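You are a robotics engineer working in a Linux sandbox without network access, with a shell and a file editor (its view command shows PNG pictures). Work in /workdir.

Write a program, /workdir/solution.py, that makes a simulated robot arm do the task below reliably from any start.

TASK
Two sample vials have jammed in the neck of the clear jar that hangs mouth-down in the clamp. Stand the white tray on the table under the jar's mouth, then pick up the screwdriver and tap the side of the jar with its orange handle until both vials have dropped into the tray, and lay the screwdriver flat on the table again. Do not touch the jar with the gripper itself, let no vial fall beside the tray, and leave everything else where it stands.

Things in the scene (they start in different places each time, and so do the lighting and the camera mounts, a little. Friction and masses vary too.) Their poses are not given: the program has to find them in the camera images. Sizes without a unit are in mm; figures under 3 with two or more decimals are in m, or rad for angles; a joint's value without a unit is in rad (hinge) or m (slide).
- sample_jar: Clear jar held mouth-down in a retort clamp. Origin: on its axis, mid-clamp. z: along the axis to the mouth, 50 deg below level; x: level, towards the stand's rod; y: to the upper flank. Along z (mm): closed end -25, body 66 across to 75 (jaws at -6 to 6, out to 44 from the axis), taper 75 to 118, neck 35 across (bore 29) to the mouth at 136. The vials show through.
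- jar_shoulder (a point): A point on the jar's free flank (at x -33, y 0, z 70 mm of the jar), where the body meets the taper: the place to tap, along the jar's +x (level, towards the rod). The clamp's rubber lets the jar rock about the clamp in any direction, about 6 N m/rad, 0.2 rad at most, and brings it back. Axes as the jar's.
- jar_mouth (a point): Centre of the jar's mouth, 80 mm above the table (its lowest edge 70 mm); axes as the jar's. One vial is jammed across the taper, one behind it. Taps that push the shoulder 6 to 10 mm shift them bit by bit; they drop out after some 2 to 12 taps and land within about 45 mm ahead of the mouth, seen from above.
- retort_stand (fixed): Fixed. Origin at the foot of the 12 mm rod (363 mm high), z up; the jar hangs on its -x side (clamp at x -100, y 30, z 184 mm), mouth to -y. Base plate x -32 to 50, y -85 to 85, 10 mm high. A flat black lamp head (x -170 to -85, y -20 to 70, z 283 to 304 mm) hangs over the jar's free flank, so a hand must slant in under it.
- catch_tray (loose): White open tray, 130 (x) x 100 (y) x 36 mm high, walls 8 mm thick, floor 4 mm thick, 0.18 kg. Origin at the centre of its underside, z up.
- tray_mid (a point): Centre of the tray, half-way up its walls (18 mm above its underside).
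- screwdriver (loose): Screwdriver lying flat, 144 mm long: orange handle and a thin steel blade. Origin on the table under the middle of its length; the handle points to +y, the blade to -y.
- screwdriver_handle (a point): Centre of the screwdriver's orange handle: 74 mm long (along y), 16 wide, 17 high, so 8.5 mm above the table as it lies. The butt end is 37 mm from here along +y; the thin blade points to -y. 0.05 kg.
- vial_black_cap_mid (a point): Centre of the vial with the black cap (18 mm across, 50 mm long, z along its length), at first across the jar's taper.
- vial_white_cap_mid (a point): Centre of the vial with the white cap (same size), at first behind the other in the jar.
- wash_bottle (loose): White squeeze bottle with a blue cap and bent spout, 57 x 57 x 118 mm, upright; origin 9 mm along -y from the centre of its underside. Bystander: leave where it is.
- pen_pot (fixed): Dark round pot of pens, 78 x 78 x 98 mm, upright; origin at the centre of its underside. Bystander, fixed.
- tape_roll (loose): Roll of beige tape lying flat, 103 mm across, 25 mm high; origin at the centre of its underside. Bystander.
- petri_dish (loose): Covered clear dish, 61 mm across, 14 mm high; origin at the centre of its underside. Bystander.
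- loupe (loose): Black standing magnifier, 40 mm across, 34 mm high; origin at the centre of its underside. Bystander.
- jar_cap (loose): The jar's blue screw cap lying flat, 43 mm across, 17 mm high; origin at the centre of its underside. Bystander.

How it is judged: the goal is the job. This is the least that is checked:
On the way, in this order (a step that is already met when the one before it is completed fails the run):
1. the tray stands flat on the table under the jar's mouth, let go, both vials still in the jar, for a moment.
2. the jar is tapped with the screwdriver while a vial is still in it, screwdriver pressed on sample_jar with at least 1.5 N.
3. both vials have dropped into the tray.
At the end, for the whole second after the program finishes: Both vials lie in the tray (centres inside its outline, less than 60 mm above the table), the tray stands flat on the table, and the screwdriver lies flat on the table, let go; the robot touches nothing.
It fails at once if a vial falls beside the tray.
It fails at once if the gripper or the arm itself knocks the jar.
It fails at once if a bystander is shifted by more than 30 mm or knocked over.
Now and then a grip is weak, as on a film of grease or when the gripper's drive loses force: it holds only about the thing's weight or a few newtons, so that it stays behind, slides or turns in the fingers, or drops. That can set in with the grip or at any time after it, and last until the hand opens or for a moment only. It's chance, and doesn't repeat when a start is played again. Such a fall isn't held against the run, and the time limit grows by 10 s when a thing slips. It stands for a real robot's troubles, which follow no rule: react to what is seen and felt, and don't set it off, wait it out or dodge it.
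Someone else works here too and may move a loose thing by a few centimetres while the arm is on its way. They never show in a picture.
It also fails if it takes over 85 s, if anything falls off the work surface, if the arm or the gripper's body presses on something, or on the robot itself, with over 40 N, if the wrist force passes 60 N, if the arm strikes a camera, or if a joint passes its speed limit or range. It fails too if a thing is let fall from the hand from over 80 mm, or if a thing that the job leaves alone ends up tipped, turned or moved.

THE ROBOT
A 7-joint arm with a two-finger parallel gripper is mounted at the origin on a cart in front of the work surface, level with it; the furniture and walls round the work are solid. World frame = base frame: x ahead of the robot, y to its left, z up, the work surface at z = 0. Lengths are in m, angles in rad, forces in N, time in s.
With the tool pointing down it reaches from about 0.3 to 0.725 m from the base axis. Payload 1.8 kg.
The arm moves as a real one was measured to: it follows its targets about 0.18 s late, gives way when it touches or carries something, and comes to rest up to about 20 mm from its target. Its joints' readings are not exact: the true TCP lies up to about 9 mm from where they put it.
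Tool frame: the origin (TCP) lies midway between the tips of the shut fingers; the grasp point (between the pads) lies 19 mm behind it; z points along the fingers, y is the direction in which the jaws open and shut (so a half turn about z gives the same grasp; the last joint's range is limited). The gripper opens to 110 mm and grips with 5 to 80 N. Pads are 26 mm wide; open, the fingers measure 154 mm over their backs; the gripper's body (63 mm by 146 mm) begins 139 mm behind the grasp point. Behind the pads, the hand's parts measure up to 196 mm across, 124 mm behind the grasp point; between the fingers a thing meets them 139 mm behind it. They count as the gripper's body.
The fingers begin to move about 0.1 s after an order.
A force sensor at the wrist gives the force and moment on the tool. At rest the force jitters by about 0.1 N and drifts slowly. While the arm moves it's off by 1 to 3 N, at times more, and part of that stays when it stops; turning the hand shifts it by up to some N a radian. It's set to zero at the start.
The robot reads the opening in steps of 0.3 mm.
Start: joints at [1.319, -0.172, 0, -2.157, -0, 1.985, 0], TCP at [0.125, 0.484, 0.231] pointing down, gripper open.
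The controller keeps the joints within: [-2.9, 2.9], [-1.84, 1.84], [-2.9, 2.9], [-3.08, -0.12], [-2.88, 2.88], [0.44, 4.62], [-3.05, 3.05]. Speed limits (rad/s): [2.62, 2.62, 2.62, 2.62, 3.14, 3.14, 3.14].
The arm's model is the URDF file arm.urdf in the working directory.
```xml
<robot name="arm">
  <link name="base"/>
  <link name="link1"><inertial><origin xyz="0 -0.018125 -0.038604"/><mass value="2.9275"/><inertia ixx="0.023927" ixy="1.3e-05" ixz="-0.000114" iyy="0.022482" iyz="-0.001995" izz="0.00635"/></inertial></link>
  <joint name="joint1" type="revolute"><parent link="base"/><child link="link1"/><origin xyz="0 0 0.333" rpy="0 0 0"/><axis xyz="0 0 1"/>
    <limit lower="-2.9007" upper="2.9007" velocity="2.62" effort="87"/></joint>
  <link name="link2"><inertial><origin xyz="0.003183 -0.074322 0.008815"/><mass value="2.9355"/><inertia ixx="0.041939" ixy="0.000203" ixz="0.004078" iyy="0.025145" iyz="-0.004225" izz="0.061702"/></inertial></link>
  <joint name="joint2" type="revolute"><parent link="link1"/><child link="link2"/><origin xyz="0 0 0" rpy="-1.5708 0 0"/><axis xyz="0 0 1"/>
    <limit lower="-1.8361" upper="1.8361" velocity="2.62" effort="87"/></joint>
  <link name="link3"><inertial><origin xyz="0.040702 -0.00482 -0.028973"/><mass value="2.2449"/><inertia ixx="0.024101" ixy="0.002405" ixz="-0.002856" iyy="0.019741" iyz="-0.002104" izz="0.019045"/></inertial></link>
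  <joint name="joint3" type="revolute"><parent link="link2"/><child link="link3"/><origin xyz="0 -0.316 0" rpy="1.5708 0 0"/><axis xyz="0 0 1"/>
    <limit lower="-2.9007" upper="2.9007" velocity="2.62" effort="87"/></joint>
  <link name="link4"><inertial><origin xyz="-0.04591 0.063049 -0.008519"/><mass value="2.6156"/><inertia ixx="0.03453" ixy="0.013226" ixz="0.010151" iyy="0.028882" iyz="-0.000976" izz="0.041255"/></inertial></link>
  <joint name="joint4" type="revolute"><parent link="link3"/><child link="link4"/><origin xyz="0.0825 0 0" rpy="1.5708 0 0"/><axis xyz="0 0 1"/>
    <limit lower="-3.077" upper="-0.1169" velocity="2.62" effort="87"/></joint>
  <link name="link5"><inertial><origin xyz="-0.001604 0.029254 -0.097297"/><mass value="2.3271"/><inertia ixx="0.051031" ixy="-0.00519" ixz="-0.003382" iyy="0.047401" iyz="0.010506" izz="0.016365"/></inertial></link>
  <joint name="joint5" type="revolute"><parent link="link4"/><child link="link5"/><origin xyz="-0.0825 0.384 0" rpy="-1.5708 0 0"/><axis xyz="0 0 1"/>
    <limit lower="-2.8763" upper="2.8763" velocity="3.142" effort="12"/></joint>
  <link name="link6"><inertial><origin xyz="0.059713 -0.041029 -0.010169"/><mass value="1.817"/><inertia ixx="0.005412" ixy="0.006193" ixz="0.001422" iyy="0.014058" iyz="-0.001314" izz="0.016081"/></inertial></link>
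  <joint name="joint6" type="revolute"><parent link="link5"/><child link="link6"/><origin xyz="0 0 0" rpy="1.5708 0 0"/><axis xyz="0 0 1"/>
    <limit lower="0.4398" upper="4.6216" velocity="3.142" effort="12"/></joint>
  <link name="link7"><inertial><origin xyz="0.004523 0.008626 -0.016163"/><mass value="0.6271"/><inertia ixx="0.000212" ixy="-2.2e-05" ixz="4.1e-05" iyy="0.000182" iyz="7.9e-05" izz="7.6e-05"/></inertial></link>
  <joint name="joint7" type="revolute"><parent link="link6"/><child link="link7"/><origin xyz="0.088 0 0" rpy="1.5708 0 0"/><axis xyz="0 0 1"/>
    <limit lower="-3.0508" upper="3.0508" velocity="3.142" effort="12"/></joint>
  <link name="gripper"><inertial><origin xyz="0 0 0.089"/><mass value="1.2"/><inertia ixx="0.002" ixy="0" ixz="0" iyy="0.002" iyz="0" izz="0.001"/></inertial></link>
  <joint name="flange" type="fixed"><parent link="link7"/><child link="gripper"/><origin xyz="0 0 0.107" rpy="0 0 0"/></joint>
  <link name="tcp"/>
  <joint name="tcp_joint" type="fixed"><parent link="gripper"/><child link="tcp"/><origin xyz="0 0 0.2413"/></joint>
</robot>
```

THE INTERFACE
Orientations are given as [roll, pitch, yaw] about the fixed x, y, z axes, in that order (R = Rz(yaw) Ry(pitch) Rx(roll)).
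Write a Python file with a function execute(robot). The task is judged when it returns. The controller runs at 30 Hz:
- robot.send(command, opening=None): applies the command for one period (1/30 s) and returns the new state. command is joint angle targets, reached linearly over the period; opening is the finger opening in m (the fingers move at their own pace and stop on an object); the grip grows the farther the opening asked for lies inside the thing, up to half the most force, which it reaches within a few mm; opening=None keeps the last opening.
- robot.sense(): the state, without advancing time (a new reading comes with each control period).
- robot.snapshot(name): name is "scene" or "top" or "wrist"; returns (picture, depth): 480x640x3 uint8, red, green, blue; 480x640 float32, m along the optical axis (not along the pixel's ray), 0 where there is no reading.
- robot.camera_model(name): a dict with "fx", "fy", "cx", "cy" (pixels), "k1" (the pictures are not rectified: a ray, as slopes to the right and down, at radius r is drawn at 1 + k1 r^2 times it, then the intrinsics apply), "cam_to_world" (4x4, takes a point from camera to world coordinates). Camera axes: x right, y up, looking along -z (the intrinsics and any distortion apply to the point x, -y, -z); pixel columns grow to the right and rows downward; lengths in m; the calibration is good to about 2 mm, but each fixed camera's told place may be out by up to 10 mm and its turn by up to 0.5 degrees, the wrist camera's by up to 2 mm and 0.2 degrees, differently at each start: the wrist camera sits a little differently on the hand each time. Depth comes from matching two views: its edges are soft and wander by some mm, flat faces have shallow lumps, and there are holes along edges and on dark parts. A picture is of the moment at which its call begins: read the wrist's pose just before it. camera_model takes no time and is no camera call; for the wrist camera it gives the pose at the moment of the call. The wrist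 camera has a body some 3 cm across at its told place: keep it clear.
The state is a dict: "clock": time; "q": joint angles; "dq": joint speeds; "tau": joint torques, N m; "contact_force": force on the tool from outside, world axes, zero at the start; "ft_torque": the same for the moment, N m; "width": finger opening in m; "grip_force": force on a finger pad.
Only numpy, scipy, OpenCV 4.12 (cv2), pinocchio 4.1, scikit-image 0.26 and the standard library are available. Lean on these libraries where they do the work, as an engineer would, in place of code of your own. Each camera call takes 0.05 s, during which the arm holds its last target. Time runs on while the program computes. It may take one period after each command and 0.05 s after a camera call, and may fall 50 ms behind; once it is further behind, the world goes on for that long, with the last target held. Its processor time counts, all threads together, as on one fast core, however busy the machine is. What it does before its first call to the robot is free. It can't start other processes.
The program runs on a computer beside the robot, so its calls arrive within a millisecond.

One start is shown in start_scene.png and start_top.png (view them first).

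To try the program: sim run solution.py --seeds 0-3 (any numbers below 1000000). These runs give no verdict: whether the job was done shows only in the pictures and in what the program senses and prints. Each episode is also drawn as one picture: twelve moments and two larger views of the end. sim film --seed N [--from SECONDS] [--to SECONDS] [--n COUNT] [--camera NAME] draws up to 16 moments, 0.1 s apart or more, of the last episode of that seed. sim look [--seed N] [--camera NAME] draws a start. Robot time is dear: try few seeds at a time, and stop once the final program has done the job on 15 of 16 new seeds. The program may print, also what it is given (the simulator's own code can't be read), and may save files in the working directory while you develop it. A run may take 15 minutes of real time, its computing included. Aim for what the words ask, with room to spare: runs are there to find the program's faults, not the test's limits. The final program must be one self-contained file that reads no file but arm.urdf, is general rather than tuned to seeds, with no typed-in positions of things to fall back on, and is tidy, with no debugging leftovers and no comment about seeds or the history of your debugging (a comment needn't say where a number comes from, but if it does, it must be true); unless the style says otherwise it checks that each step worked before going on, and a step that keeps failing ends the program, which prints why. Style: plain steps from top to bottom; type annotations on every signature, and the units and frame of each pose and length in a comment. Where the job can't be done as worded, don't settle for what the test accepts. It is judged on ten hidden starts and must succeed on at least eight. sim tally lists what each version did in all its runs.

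View /workdir/start_scene.png

View /workdir/start_top.png

```bash
cd /workdir; ls -la; sim --help; cat arm.urdf | head -50; nproc; python -V
```

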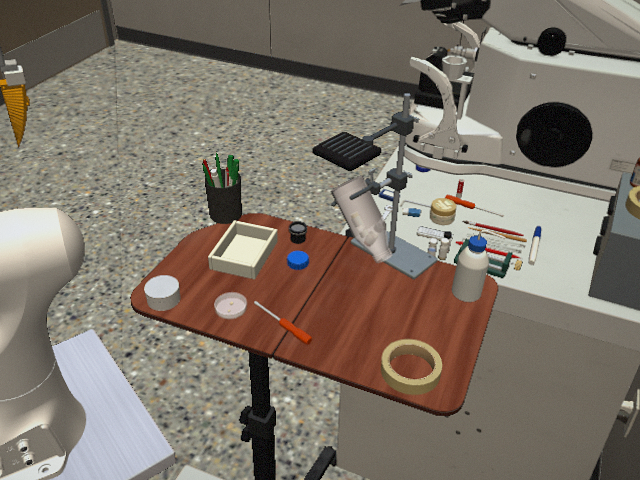

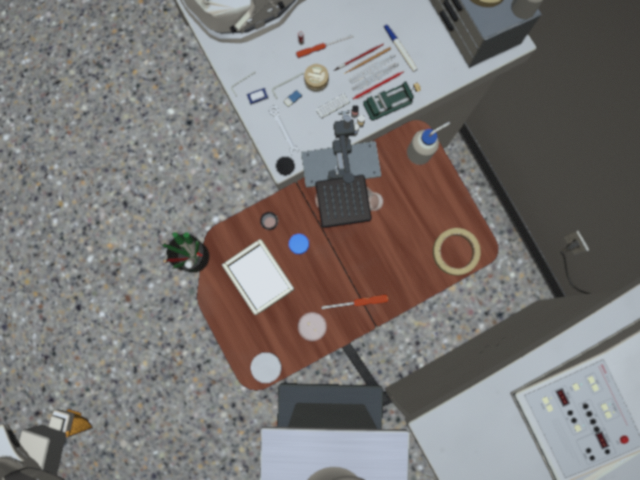

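```text
total 984
drwxr-xr-x  3 agent agent   4096 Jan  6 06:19 .
drwxr-xr-x 23 root  root    4096 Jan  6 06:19 ..
-rw-r--r--  1 agent agent   3548 Jan  1  1970 arm.urdf
drwxr-xr-x  2 agent agent   4096 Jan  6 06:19 pics
-rw-r--r--  1 agent agent 565505 Jan  1  1970 start_scene.png
-rw-r--r--  1 agent agent 419944 Jan  1  1970 start_top.png
usage: sim [-h] {run,look,film,tally} ...

positional arguments:
  {run,look,film,tally}

options:
  -h, --help            show this help message and exit
<robot name="arm">
  <link name="base"/>
  <link name="link1"><inertial><origin xyz="0 -0.018125 -0.038604"/><mass value="2.9275"/><inertia ixx="0.023927" ixy="1.3e-05" ixz="-0.000114" iyy="0.022482" iyz="-0.001995" izz="0.00635"/></inertial></link>
  <joint name="joint1" type="revolute"><parent link="base"/><child link="link1"/><origin xyz="0 0 0.333" rpy="0 0 0"/><axis xyz="0 0 1"/>
    <limit lower="-2.9007" upper="2.9007" velocity="2.62" effort="87"/></joint>
  <link name="link2"><inertial><origin xyz="0.003183 -0.074322 0.008815"/><mass value="2.9355"/><inertia ixx="0.041939" ixy="0.000203" ixz="0.004078" iyy="0.025145" iyz="-0.004225" izz="0.061702"/></inertial></link>
  <joint name="joint2" type="revolute"><parent link="link1"/><child link="link2"/><origin xyz="0 0 0" rpy="-1.5708 0 0"/><axis xyz="0 0 1"/>
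    <limit lower="-1.8361" upper="1.8361" velocity="2.62" effort="87"/></joint>
  <link name="link3"><inertial><origin xyz="0.040702 -0.00482 -0.028973"/><mass value="2.2449"/><inertia ixx="0.024101" ixy="0.002405" ixz="-0.002856" iyy="0.019741" iyz="-0.002104" izz="0.019045"/></inertial></link>
  <joint name="joint3" type="revolute"><parent link="link2"/><child link="link3"/><origin xyz="0 -0.316 0" rpy="1.5708 0 0"/><axis xyz="0 0 1"/>
    <limit lower="-2.9007" upper="2.9007" velocity="2.62" effort="87"/></joint>
  <link name="link4"><inertial><origin xyz="-0.04591 0.063049 -0.008519"/><mass value="2.6156"/><inertia ixx="0.03453" ixy="0.013226" ixz="0.010151" iyy="0.028882" iyz="-0.000976" izz="0.041255"/></inertial></link>
  <joint name="joint4" type="revolute"><parent link="link3"/><child link="link4"/><origin xyz="0.0825 0 0" rpy="1.5708 0 0"/><axis xyz="0 0 1"/>
    <limit lower="-3.077" upper="-0.1169" velocity="2.62" effort="87"/></joint>
  <link name="link5"><inertial><origin xyz="-0.001604 0.029254 -0.097297"/><mass value="2.3271"/><inertia ixx="0.051031" ixy="-0.00519" ixz="-0.003382" iyy="0.047401" iyz="0.010506" izz="0.016365"/></inertial></link>
  <joint name="joint5" type="revolute"><parent link="link4"/><child link="link5"/><origin xyz="-0.0825 0.384 0" rpy="-1.5708 0 0"/><axis xyz="0 0 1"/>
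    <limit lower="-2.8763" upper="2.8763" velocity="3.142" effort="12"/></joint>
  <link name="link6"><inertial><origin xyz="0.059713 -0.041029 -0.010169"/><mass value="1.817"/><inertia ixx="0.005412" ixy="0.006193" ixz="0.001422" iyy="0.014058" iyz="-0.001314" izz="0.016081"/></inertial></link>
  <joint name="joint6" type="revolute"><parent link="link5"/><child link="link6"/><origin xyz="0 0 0" rpy="1.5708 0 0"/><axis xyz="0 0 1"/>
    <limit lower="0.4398" upper="4.6216" velocity="3.142" effort="12"/></joint>
  <link name="link7"><inertial><origin xyz="0.004523 0.008626 -0.016163"/><mass value="0.6271"/><inertia ixx="0.000212" ixy="-2.2e-05" ixz="4.1e-05" iyy="0.000182" iyz="7.9e-05" izz="7.6e-05"/></inertial></link>
  <joint name="joint7" type="revolute"><parent link="link6"/><child link="link7"/><origin xyz="0.088 0 0" rpy="1.5708 0 0"/><axis xyz="0 0 1"/>
    <limit lower="-3.0508" upper="3.0508" velocity="3.142" effort="12"/></joint>
  <link name="gripper"><inertial><origin xyz="0 0 0.089"/><mass value="1.2"/><inertia ixx="0.002" ixy="0" ixz="0" iyy="0.002" iyz="0" izz="0.001"/></inertial></link>
  <joint name="flange" type="fixed"><parent link="link7"/><child link="gripper"/><origin xyz="0 0 0.107" rpy="0 0 0"/></joint>
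  <link name="tcp"/>
  <joint name="tcp_joint" type="fixed"><parent link="gripper"/><child link="tcp"/><origin xyz="0 0 0.2413"/></joint>
</robot>4
Python 3.13.15
```

```bash
cd /workdir; sim run --help; sim look --help; sim film --help; sim tally --help; ls pics; for s in 1 2 3 4 5 6; do sim look --seed $s; done; ls pics
```

```text
usage: sim run [-h] [--seeds SEEDS] [--film] program

positional arguments:
  program

options:
  -h, --help     show this help message and exit
  --seeds SEEDS
  --film
usage: sim look [-h] [--seed SEED] [--camera CAMERA]

options:
  -h, --help       show this help message and exit
  --seed SEED
  --camera CAMERA
usage: sim film [-h] [--seed SEED] [--from START] [--to STOP] [--n N]
                [--camera CAMERA]

options:
  -h, --help       show this help message and exit
  --seed SEED
  --from START
  --to STOP
  --n N
  --camera CAMERA
usage: sim tally [-h] [program]

positional arguments:
  program

options:
  -h, --help  show this help message and exit
picture: /workdir/pics/look_1.png
picture: /workdir/pics/look_2.png
picture: /workdir/pics/look_3.png
picture: /workdir/pics/look_4.png
picture: /workdir/pics/look_5.png
picture: /workdir/pics/look_6.png
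look_1.png
look_2.png
look_3.png
look_4.png
look_5.png
look_6.png
```

View /workdir/pics/look_1.png

```bash
cd /workdir; python -c "
import cv2;print(cv2.imread('pics/look_1.png').shape)"; for s in 1 2 3 4 5 6 7 8 9; do sim look --seed $s --camera top; cp pics/look_$s.png pics/t$s.png 2>/dev/null; done; ls pics
```

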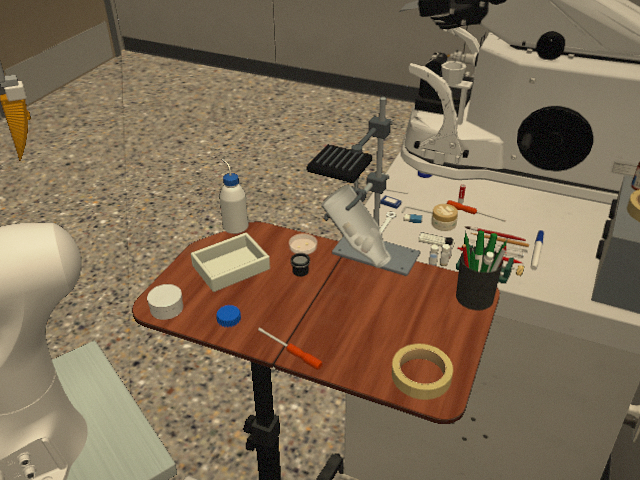

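```text
(480, 640, 3)
picture: /workdir/pics/look_7.png
picture: /workdir/pics/look_8.png
picture: /workdir/pics/look_9.png
picture: /workdir/pics/look_10.png
picture: /workdir/pics/look_11.png
picture: /workdir/pics/look_12.png
picture: /workdir/pics/look_13.png
picture: /workdir/pics/look_14.png
picture: /workdir/pics/look_15.png
look_1.png
look_10.png
look_11.png
look_12.png
look_13.png
look_14.png
look_15.png
look_2.png
look_3.png
look_4.png
look_5.png
look_6.png
look_7.png
look_8.png
look_9.png
t1.png
t2.png
t3.png
t4.png
t5.png
t6.png
t7.png
t8.png
t9.png
```

```bash
cd /workdir; rm pics/t?.png; python -c "
import cv2,numpy as np
a=[cv2.imread(f'pics/look_{i}.png')[80:420,150:520] for i in range(7,16)]
cv2.imwrite('m1.png',cv2.resize(np.vstack([np.hstack(a[i:i+3]) for i in (0,3,6)]),None,fx=1.4,fy=1.4))
a=[cv2.imread(f'pics/look_{i}.png')[70:430,110:530] for i in range(1,7)]
cv2.imwrite('m2.png',cv2.resize(np.vstack([np.hstack(a[i:i+3]) for i in (0,3)]),None,fx=1.3,fy=1.3))
"; sim look --seed 1 --camera wrist
```

View /workdir/m1.png

View /workdir/m2.png

View /workdir/pics/look_16.png

```text
picture: /workdir/pics/look_16.png
```

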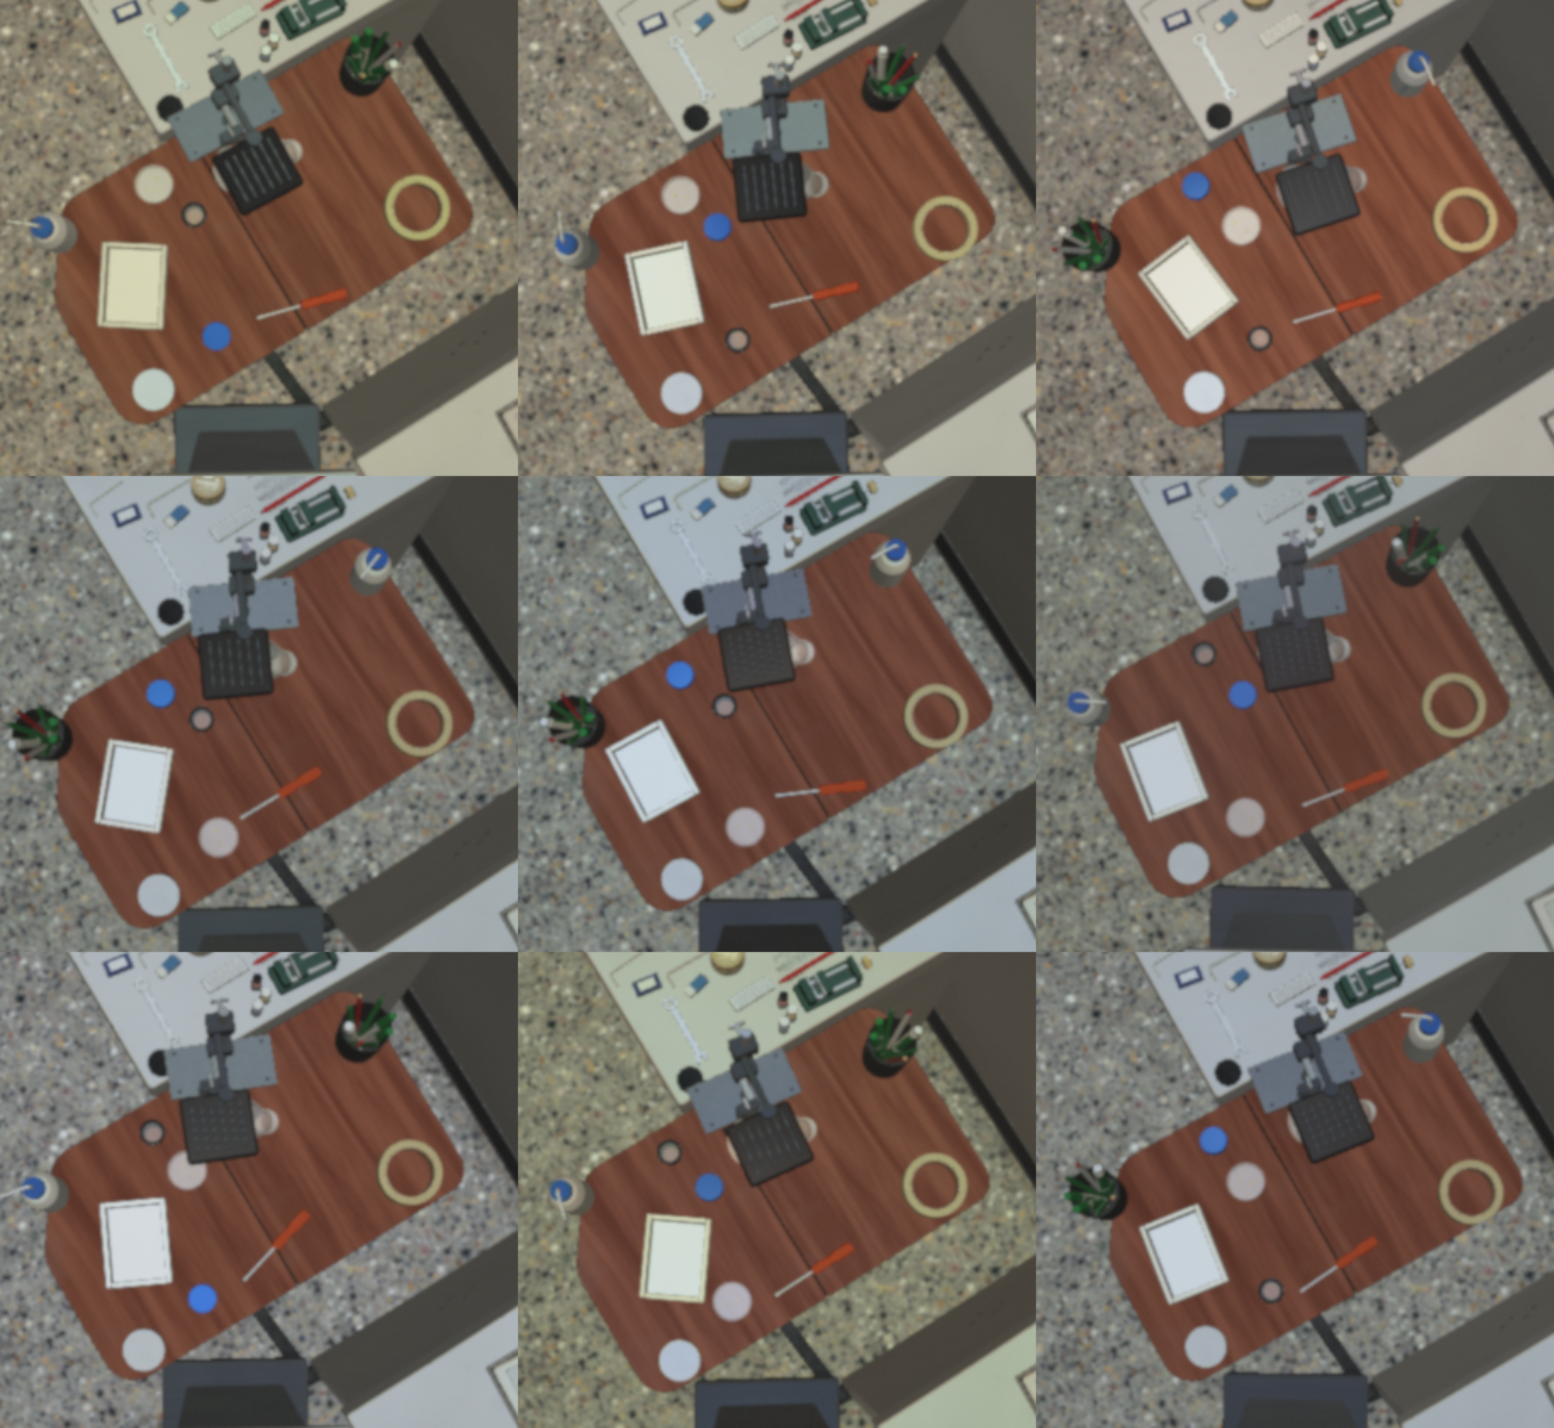

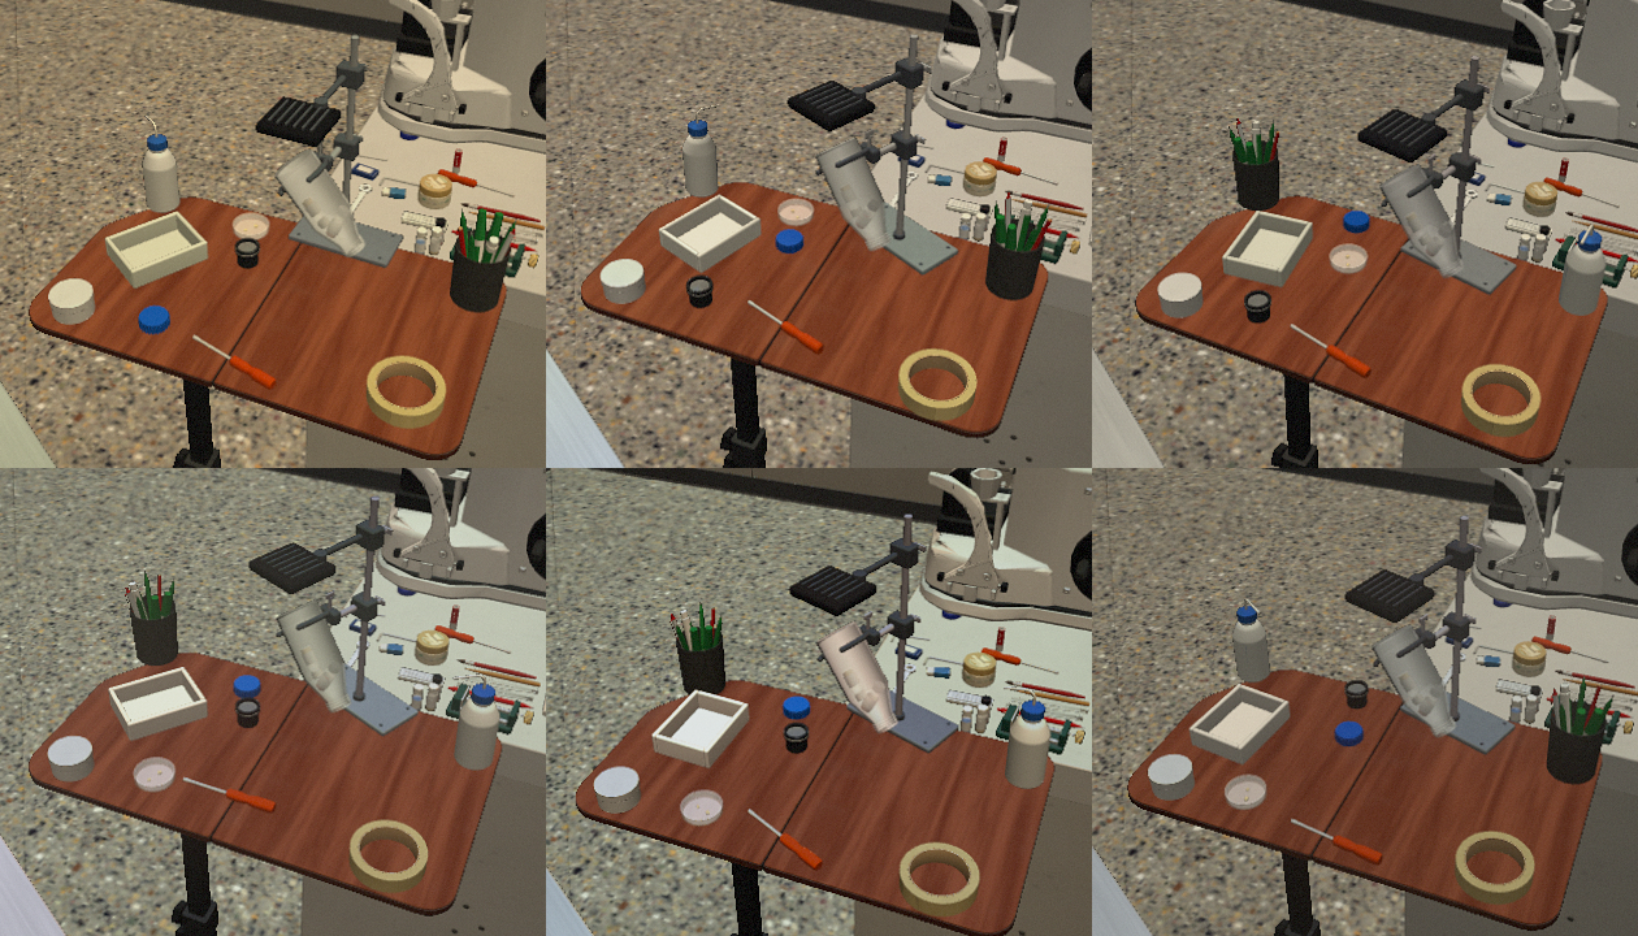

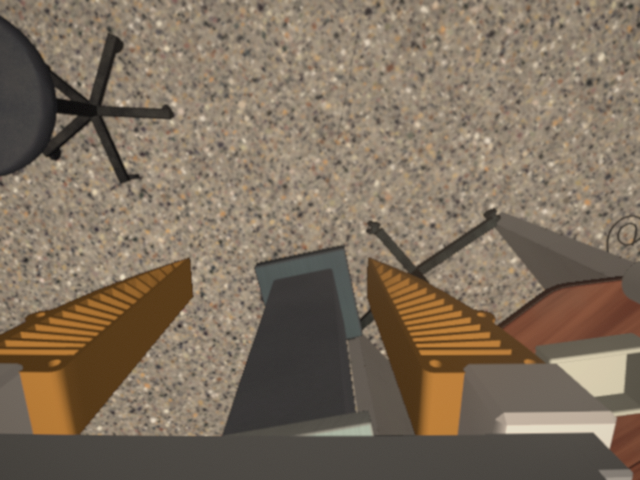

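```bash
cd /workdir; mkdir -p data dev; cat > dev/cap.py <<'E'
import numpy as np, pickle, time, os
def execute(robot):
    d={}
    s=robot.sense(); print(s)
    for c in ("scene","top","wrist"):
        d[c]=(robot.snapshot(c),robot.camera_model(c)); print(c,d[c][1])
    d['s']=s
    n=len(os.listdir('data'))
    pickle.dump(d,open(f'data/cap{n}.pkl','wb'))
E
sim run dev/cap.py --seeds 1-3; ls data
```

```text
seed 1: ran (1.45 s)
  peaks (forces smoothed over 0.04 s; joint_speed as a share of its limit): {'wrist_N': 0.04, 'joint_speed': 0.0}
  printed:
    {'clock': 0.0, 'q': array([ 1.31900378e+00, -1.64787822e-01,  4.05722859e-06, -2.15587802e+00,
            7.63607234e-06,  1.98542476e+00, -8.85055526e-06]), 'dq': array([-6.99936687e-04,  2.24390929e-04,  6.07850952e-04,  1.22406155e-03,
            6.27499277e-04,  4.93594735e-04, -1.73412492e-05]), 'tau': array([ -0.04603937, -28.07067164,  -0.10611678,  25.65861854,
             0.79490548,   2.76802911,  -0.03923098]), 'contact_force': array([0., 0., 0.]), 'ft_torque': array([ 0.00570286, -0.01304787,  0.00386035]), 'grip_force': 0.0, 'width': 0.11037}
    scene {'fx': 659.2665756325996, 'fy': 659.2665756325996, 'cx': 324.866183589935, 'cy': 229.7521566019537, 'k1': 0.08348135319096466, 'cam_to_world': array([[ 0.79828311,  0.35968399, -0.4830854 , -0.02604943],
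           [-0.60227381,  0.4724489 , -0.64347361, -0.77378583],
           [-0.00321399,  0.8046238 ,  0.59377623,  0.87358474],
           [ 0.        ,  0.        ,  0.        ,  1.        ]])}
    top {'fx': 652.725435940899, 'fy': 652.725435940899, 'cx': 320.7150770856442, 'cy': 232.6673599704133, 'k1': -0.1822590199263303, 'cam_to_world': array([[-0.01907972,  0.99479593, -0.10008507,  0.40539899],
           [-0.99981587, -0.01877896,  0.00394638,  0.03527128],
           [ 0.00204635,  0.10014194,  0.99497106,  1.42672127],
           [ 0.        ,  0.        ,  0.        ,  1.        ]])}
    wrist {'fx': 369.51592152073505, 'fy': 369.51592152073505, 'cx': 314.25334481327303, 'cy': 237.90237589441696, 'k1': -0.018817004721351536, 'cam_to_world': array([[ 9.68681609e-01,  2.40955716e-01,  5.99690236e-02,
             1.64383193e-01],
           [-2.48304372e-01,  9.40912044e-01,  2.30281272e-01,
             5.54397498e-01],
           [-9.37987827e-04, -2.37959803e-01,  9.71274550e-01,
             4.49093968e-01],
           [ 0.00000000e+00,  0.00000000e+00,  0.00000000e+00,
             1.00000000e+00]])}
seed 2: ran (1.45 s)
  peaks (forces smoothed over 0.04 s; joint_speed as a share of its limit): {'wrist_N': 0.04, 'joint_speed': 0.0}
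  printed:
    {'clock': 0.0, 'q': array([ 1.31903247e+00, -1.64787093e-01,  1.77666688e-05, -2.15585879e+00,
           -1.55549730e-05,  1.98544186e+00,  5.35512926e-06]), 'dq': array([ 5.33998015e-04,  5.57687067e-04,  2.06537073e-04, -1.07601970e-04,
            5.24377521e-04,  6.73585484e-05, -2.75562352e-04]), 'tau': array([ -0.05472225, -28.12295665,  -0.19125158,  25.59018986,
             0.75976956,   2.75001751,  -0.09995294]), 'contact_force': array([0., 0., 0.]), 'ft_torque': array([ 0.00143624,  0.00749298, -0.00408096]), 'grip_force': 0.0, 'width': 0.11037}
    scene {'fx': 659.2665756325996, 'fy': 659.2665756325996, 'cx': 324.866183589935, 'cy': 229.7521566019537, 'k1': 0.08348135319096466, 'cam_to_world': array([[ 0.80240785,  0.35705821, -0.47817473, -0.04989774],
           [-0.59677431,  0.48201972, -0.64149623, -0.7904161 ],
           [ 0.00143815,  0.800104  ,  0.59985958,  0.87937273],
           [ 0.        ,  0.        ,  0.        ,  1.        ]])}
    top {'fx': 652.725435940899, 'fy': 652.725435940899, 'cx': 320.7150770856442, 'cy': 232.6673599704133, 'k1': -0.1822590199263303, 'cam_to_world': array([[-0.02988392,  0.99200757, -0.1225885 ,  0.39517748],
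           [-0.99952532, -0.03057645, -0.0037714 ,  0.02583379],
           [-0.00748957,  0.1224176 ,  0.99245042,  1.46005924],
           [ 0.        ,  0.        ,  0.        ,  1.        ]])}
    wrist {'fx': 369.51592152073505, 'fy': 369.51592152073505, 'cx': 314.25334481327303, 'cy': 237.90237589441696, 'k1': -0.018817004721351536, 'cam_to_world': array([[ 9.68681609e-01,  2.40955716e-01,  5.99690236e-02,
             1.64383622e-01],
           [-2.48304372e-01,  9.40912044e-01,  2.30281272e-01,
             5.54397882e-01],
           [-9.37987827e-04, -2.37959803e-01,  9.71274550e-01,
             4.49093646e-01],
           [ 0.00000000e+00,  0.00000000e+00,  0.00000000e+00,
             1.00000000e+00]])}
seed 3: ran (1.45 s)
  peaks (forces smoothed over 0.04 s; joint_speed as a share of its limit): {'wrist_N': 0.04, 'joint_speed': 0.0}
  printed:
    {'clock': 0.0, 'q': array([ 1.31901180e+00, -1.64790928e-01, -3.52339446e-06, -2.15586122e+00,
            3.63248360e-05,  1.98541353e+00,  1.20765977e-05]), 'dq': array([ 9.79547601e-05,  7.22554117e-04, -4.58927084e-04,  8.68947360e-05,
            1.19665021e-04, -6.48760645e-04, -3.84498937e-04]), 'tau': array([ 3.10942452e-03, -2.80986317e+01, -1.61512141e-01,  2.55381688e+01,
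            7.58288638e-01,  2.78307992e+00, -2.73426872e-02]), 'contact_force': array([0., 0., 0.]), 'ft_torque': array([-0.0037955 , -0.00527643, -0.00806858]), 'grip_force': 0.0, 'width': 0.11037}
    scene {'fx': 659.2665756325996, 'fy': 659.2665756325996, 'cx': 324.866183589935, 'cy': 229.7521566019537, 'k1': 0.08348135319096466, 'cam_to_world': array([[ 0.81970034,  0.32629702, -0.47076705, -0.03904323],
           [-0.57231644,  0.50006733, -0.64991273, -0.7778366 ],
           [ 0.02335063,  0.8021614 ,  0.59665051,  0.8839263 ],
           [ 0.        ,  0.        ,  0.        ,  1.        ]])}
    top {'fx': 652.725435940899, 'fy': 652.725435940899, 'cx': 320.7150770856442, 'cy': 232.6673599704133, 'k1': -0.1822590199263303, 'cam_to_world': array([[-1.22954618e-02,  9.94136315e-01, -1.07432808e-01,
             4.09962355e-01],
           [-9.99922887e-01, -1.24116597e-02, -4.12983732e-04,
             2.56566842e-02],
           [-1.74398158e-03,  1.07419446e-01,  9.94212262e-01,
             1.45413231e+00],
           [ 0.00000000e+00,  0.00000000e+00,  0.00000000e+00,
             1.00000000e+00]])}
    wrist {'fx': 369.51592152073505, 'fy': 369.51592152073505, 'cx': 314.25334481327303, 'cy': 237.90237589441696, 'k1': -0.018817004721351536, 'cam_to_world': array([[ 9.68681609e-01,  2.40955716e-01,  5.99690236e-02,
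             1.64383140e-01],
           [-2.48304372e-01,  9.40912044e-01,  2.30281272e-01,
             5.54397631e-01],
           [-9.37987827e-04, -2.37959803e-01,  9.71274550e-01,
             4.49094082e-01],
           [ 0.00000000e+00,  0.00000000e+00,  0.00000000e+00,
             1.00000000e+00]])}
3 run
cap0.pkl
cap1.pkl
cap2.pkl
```

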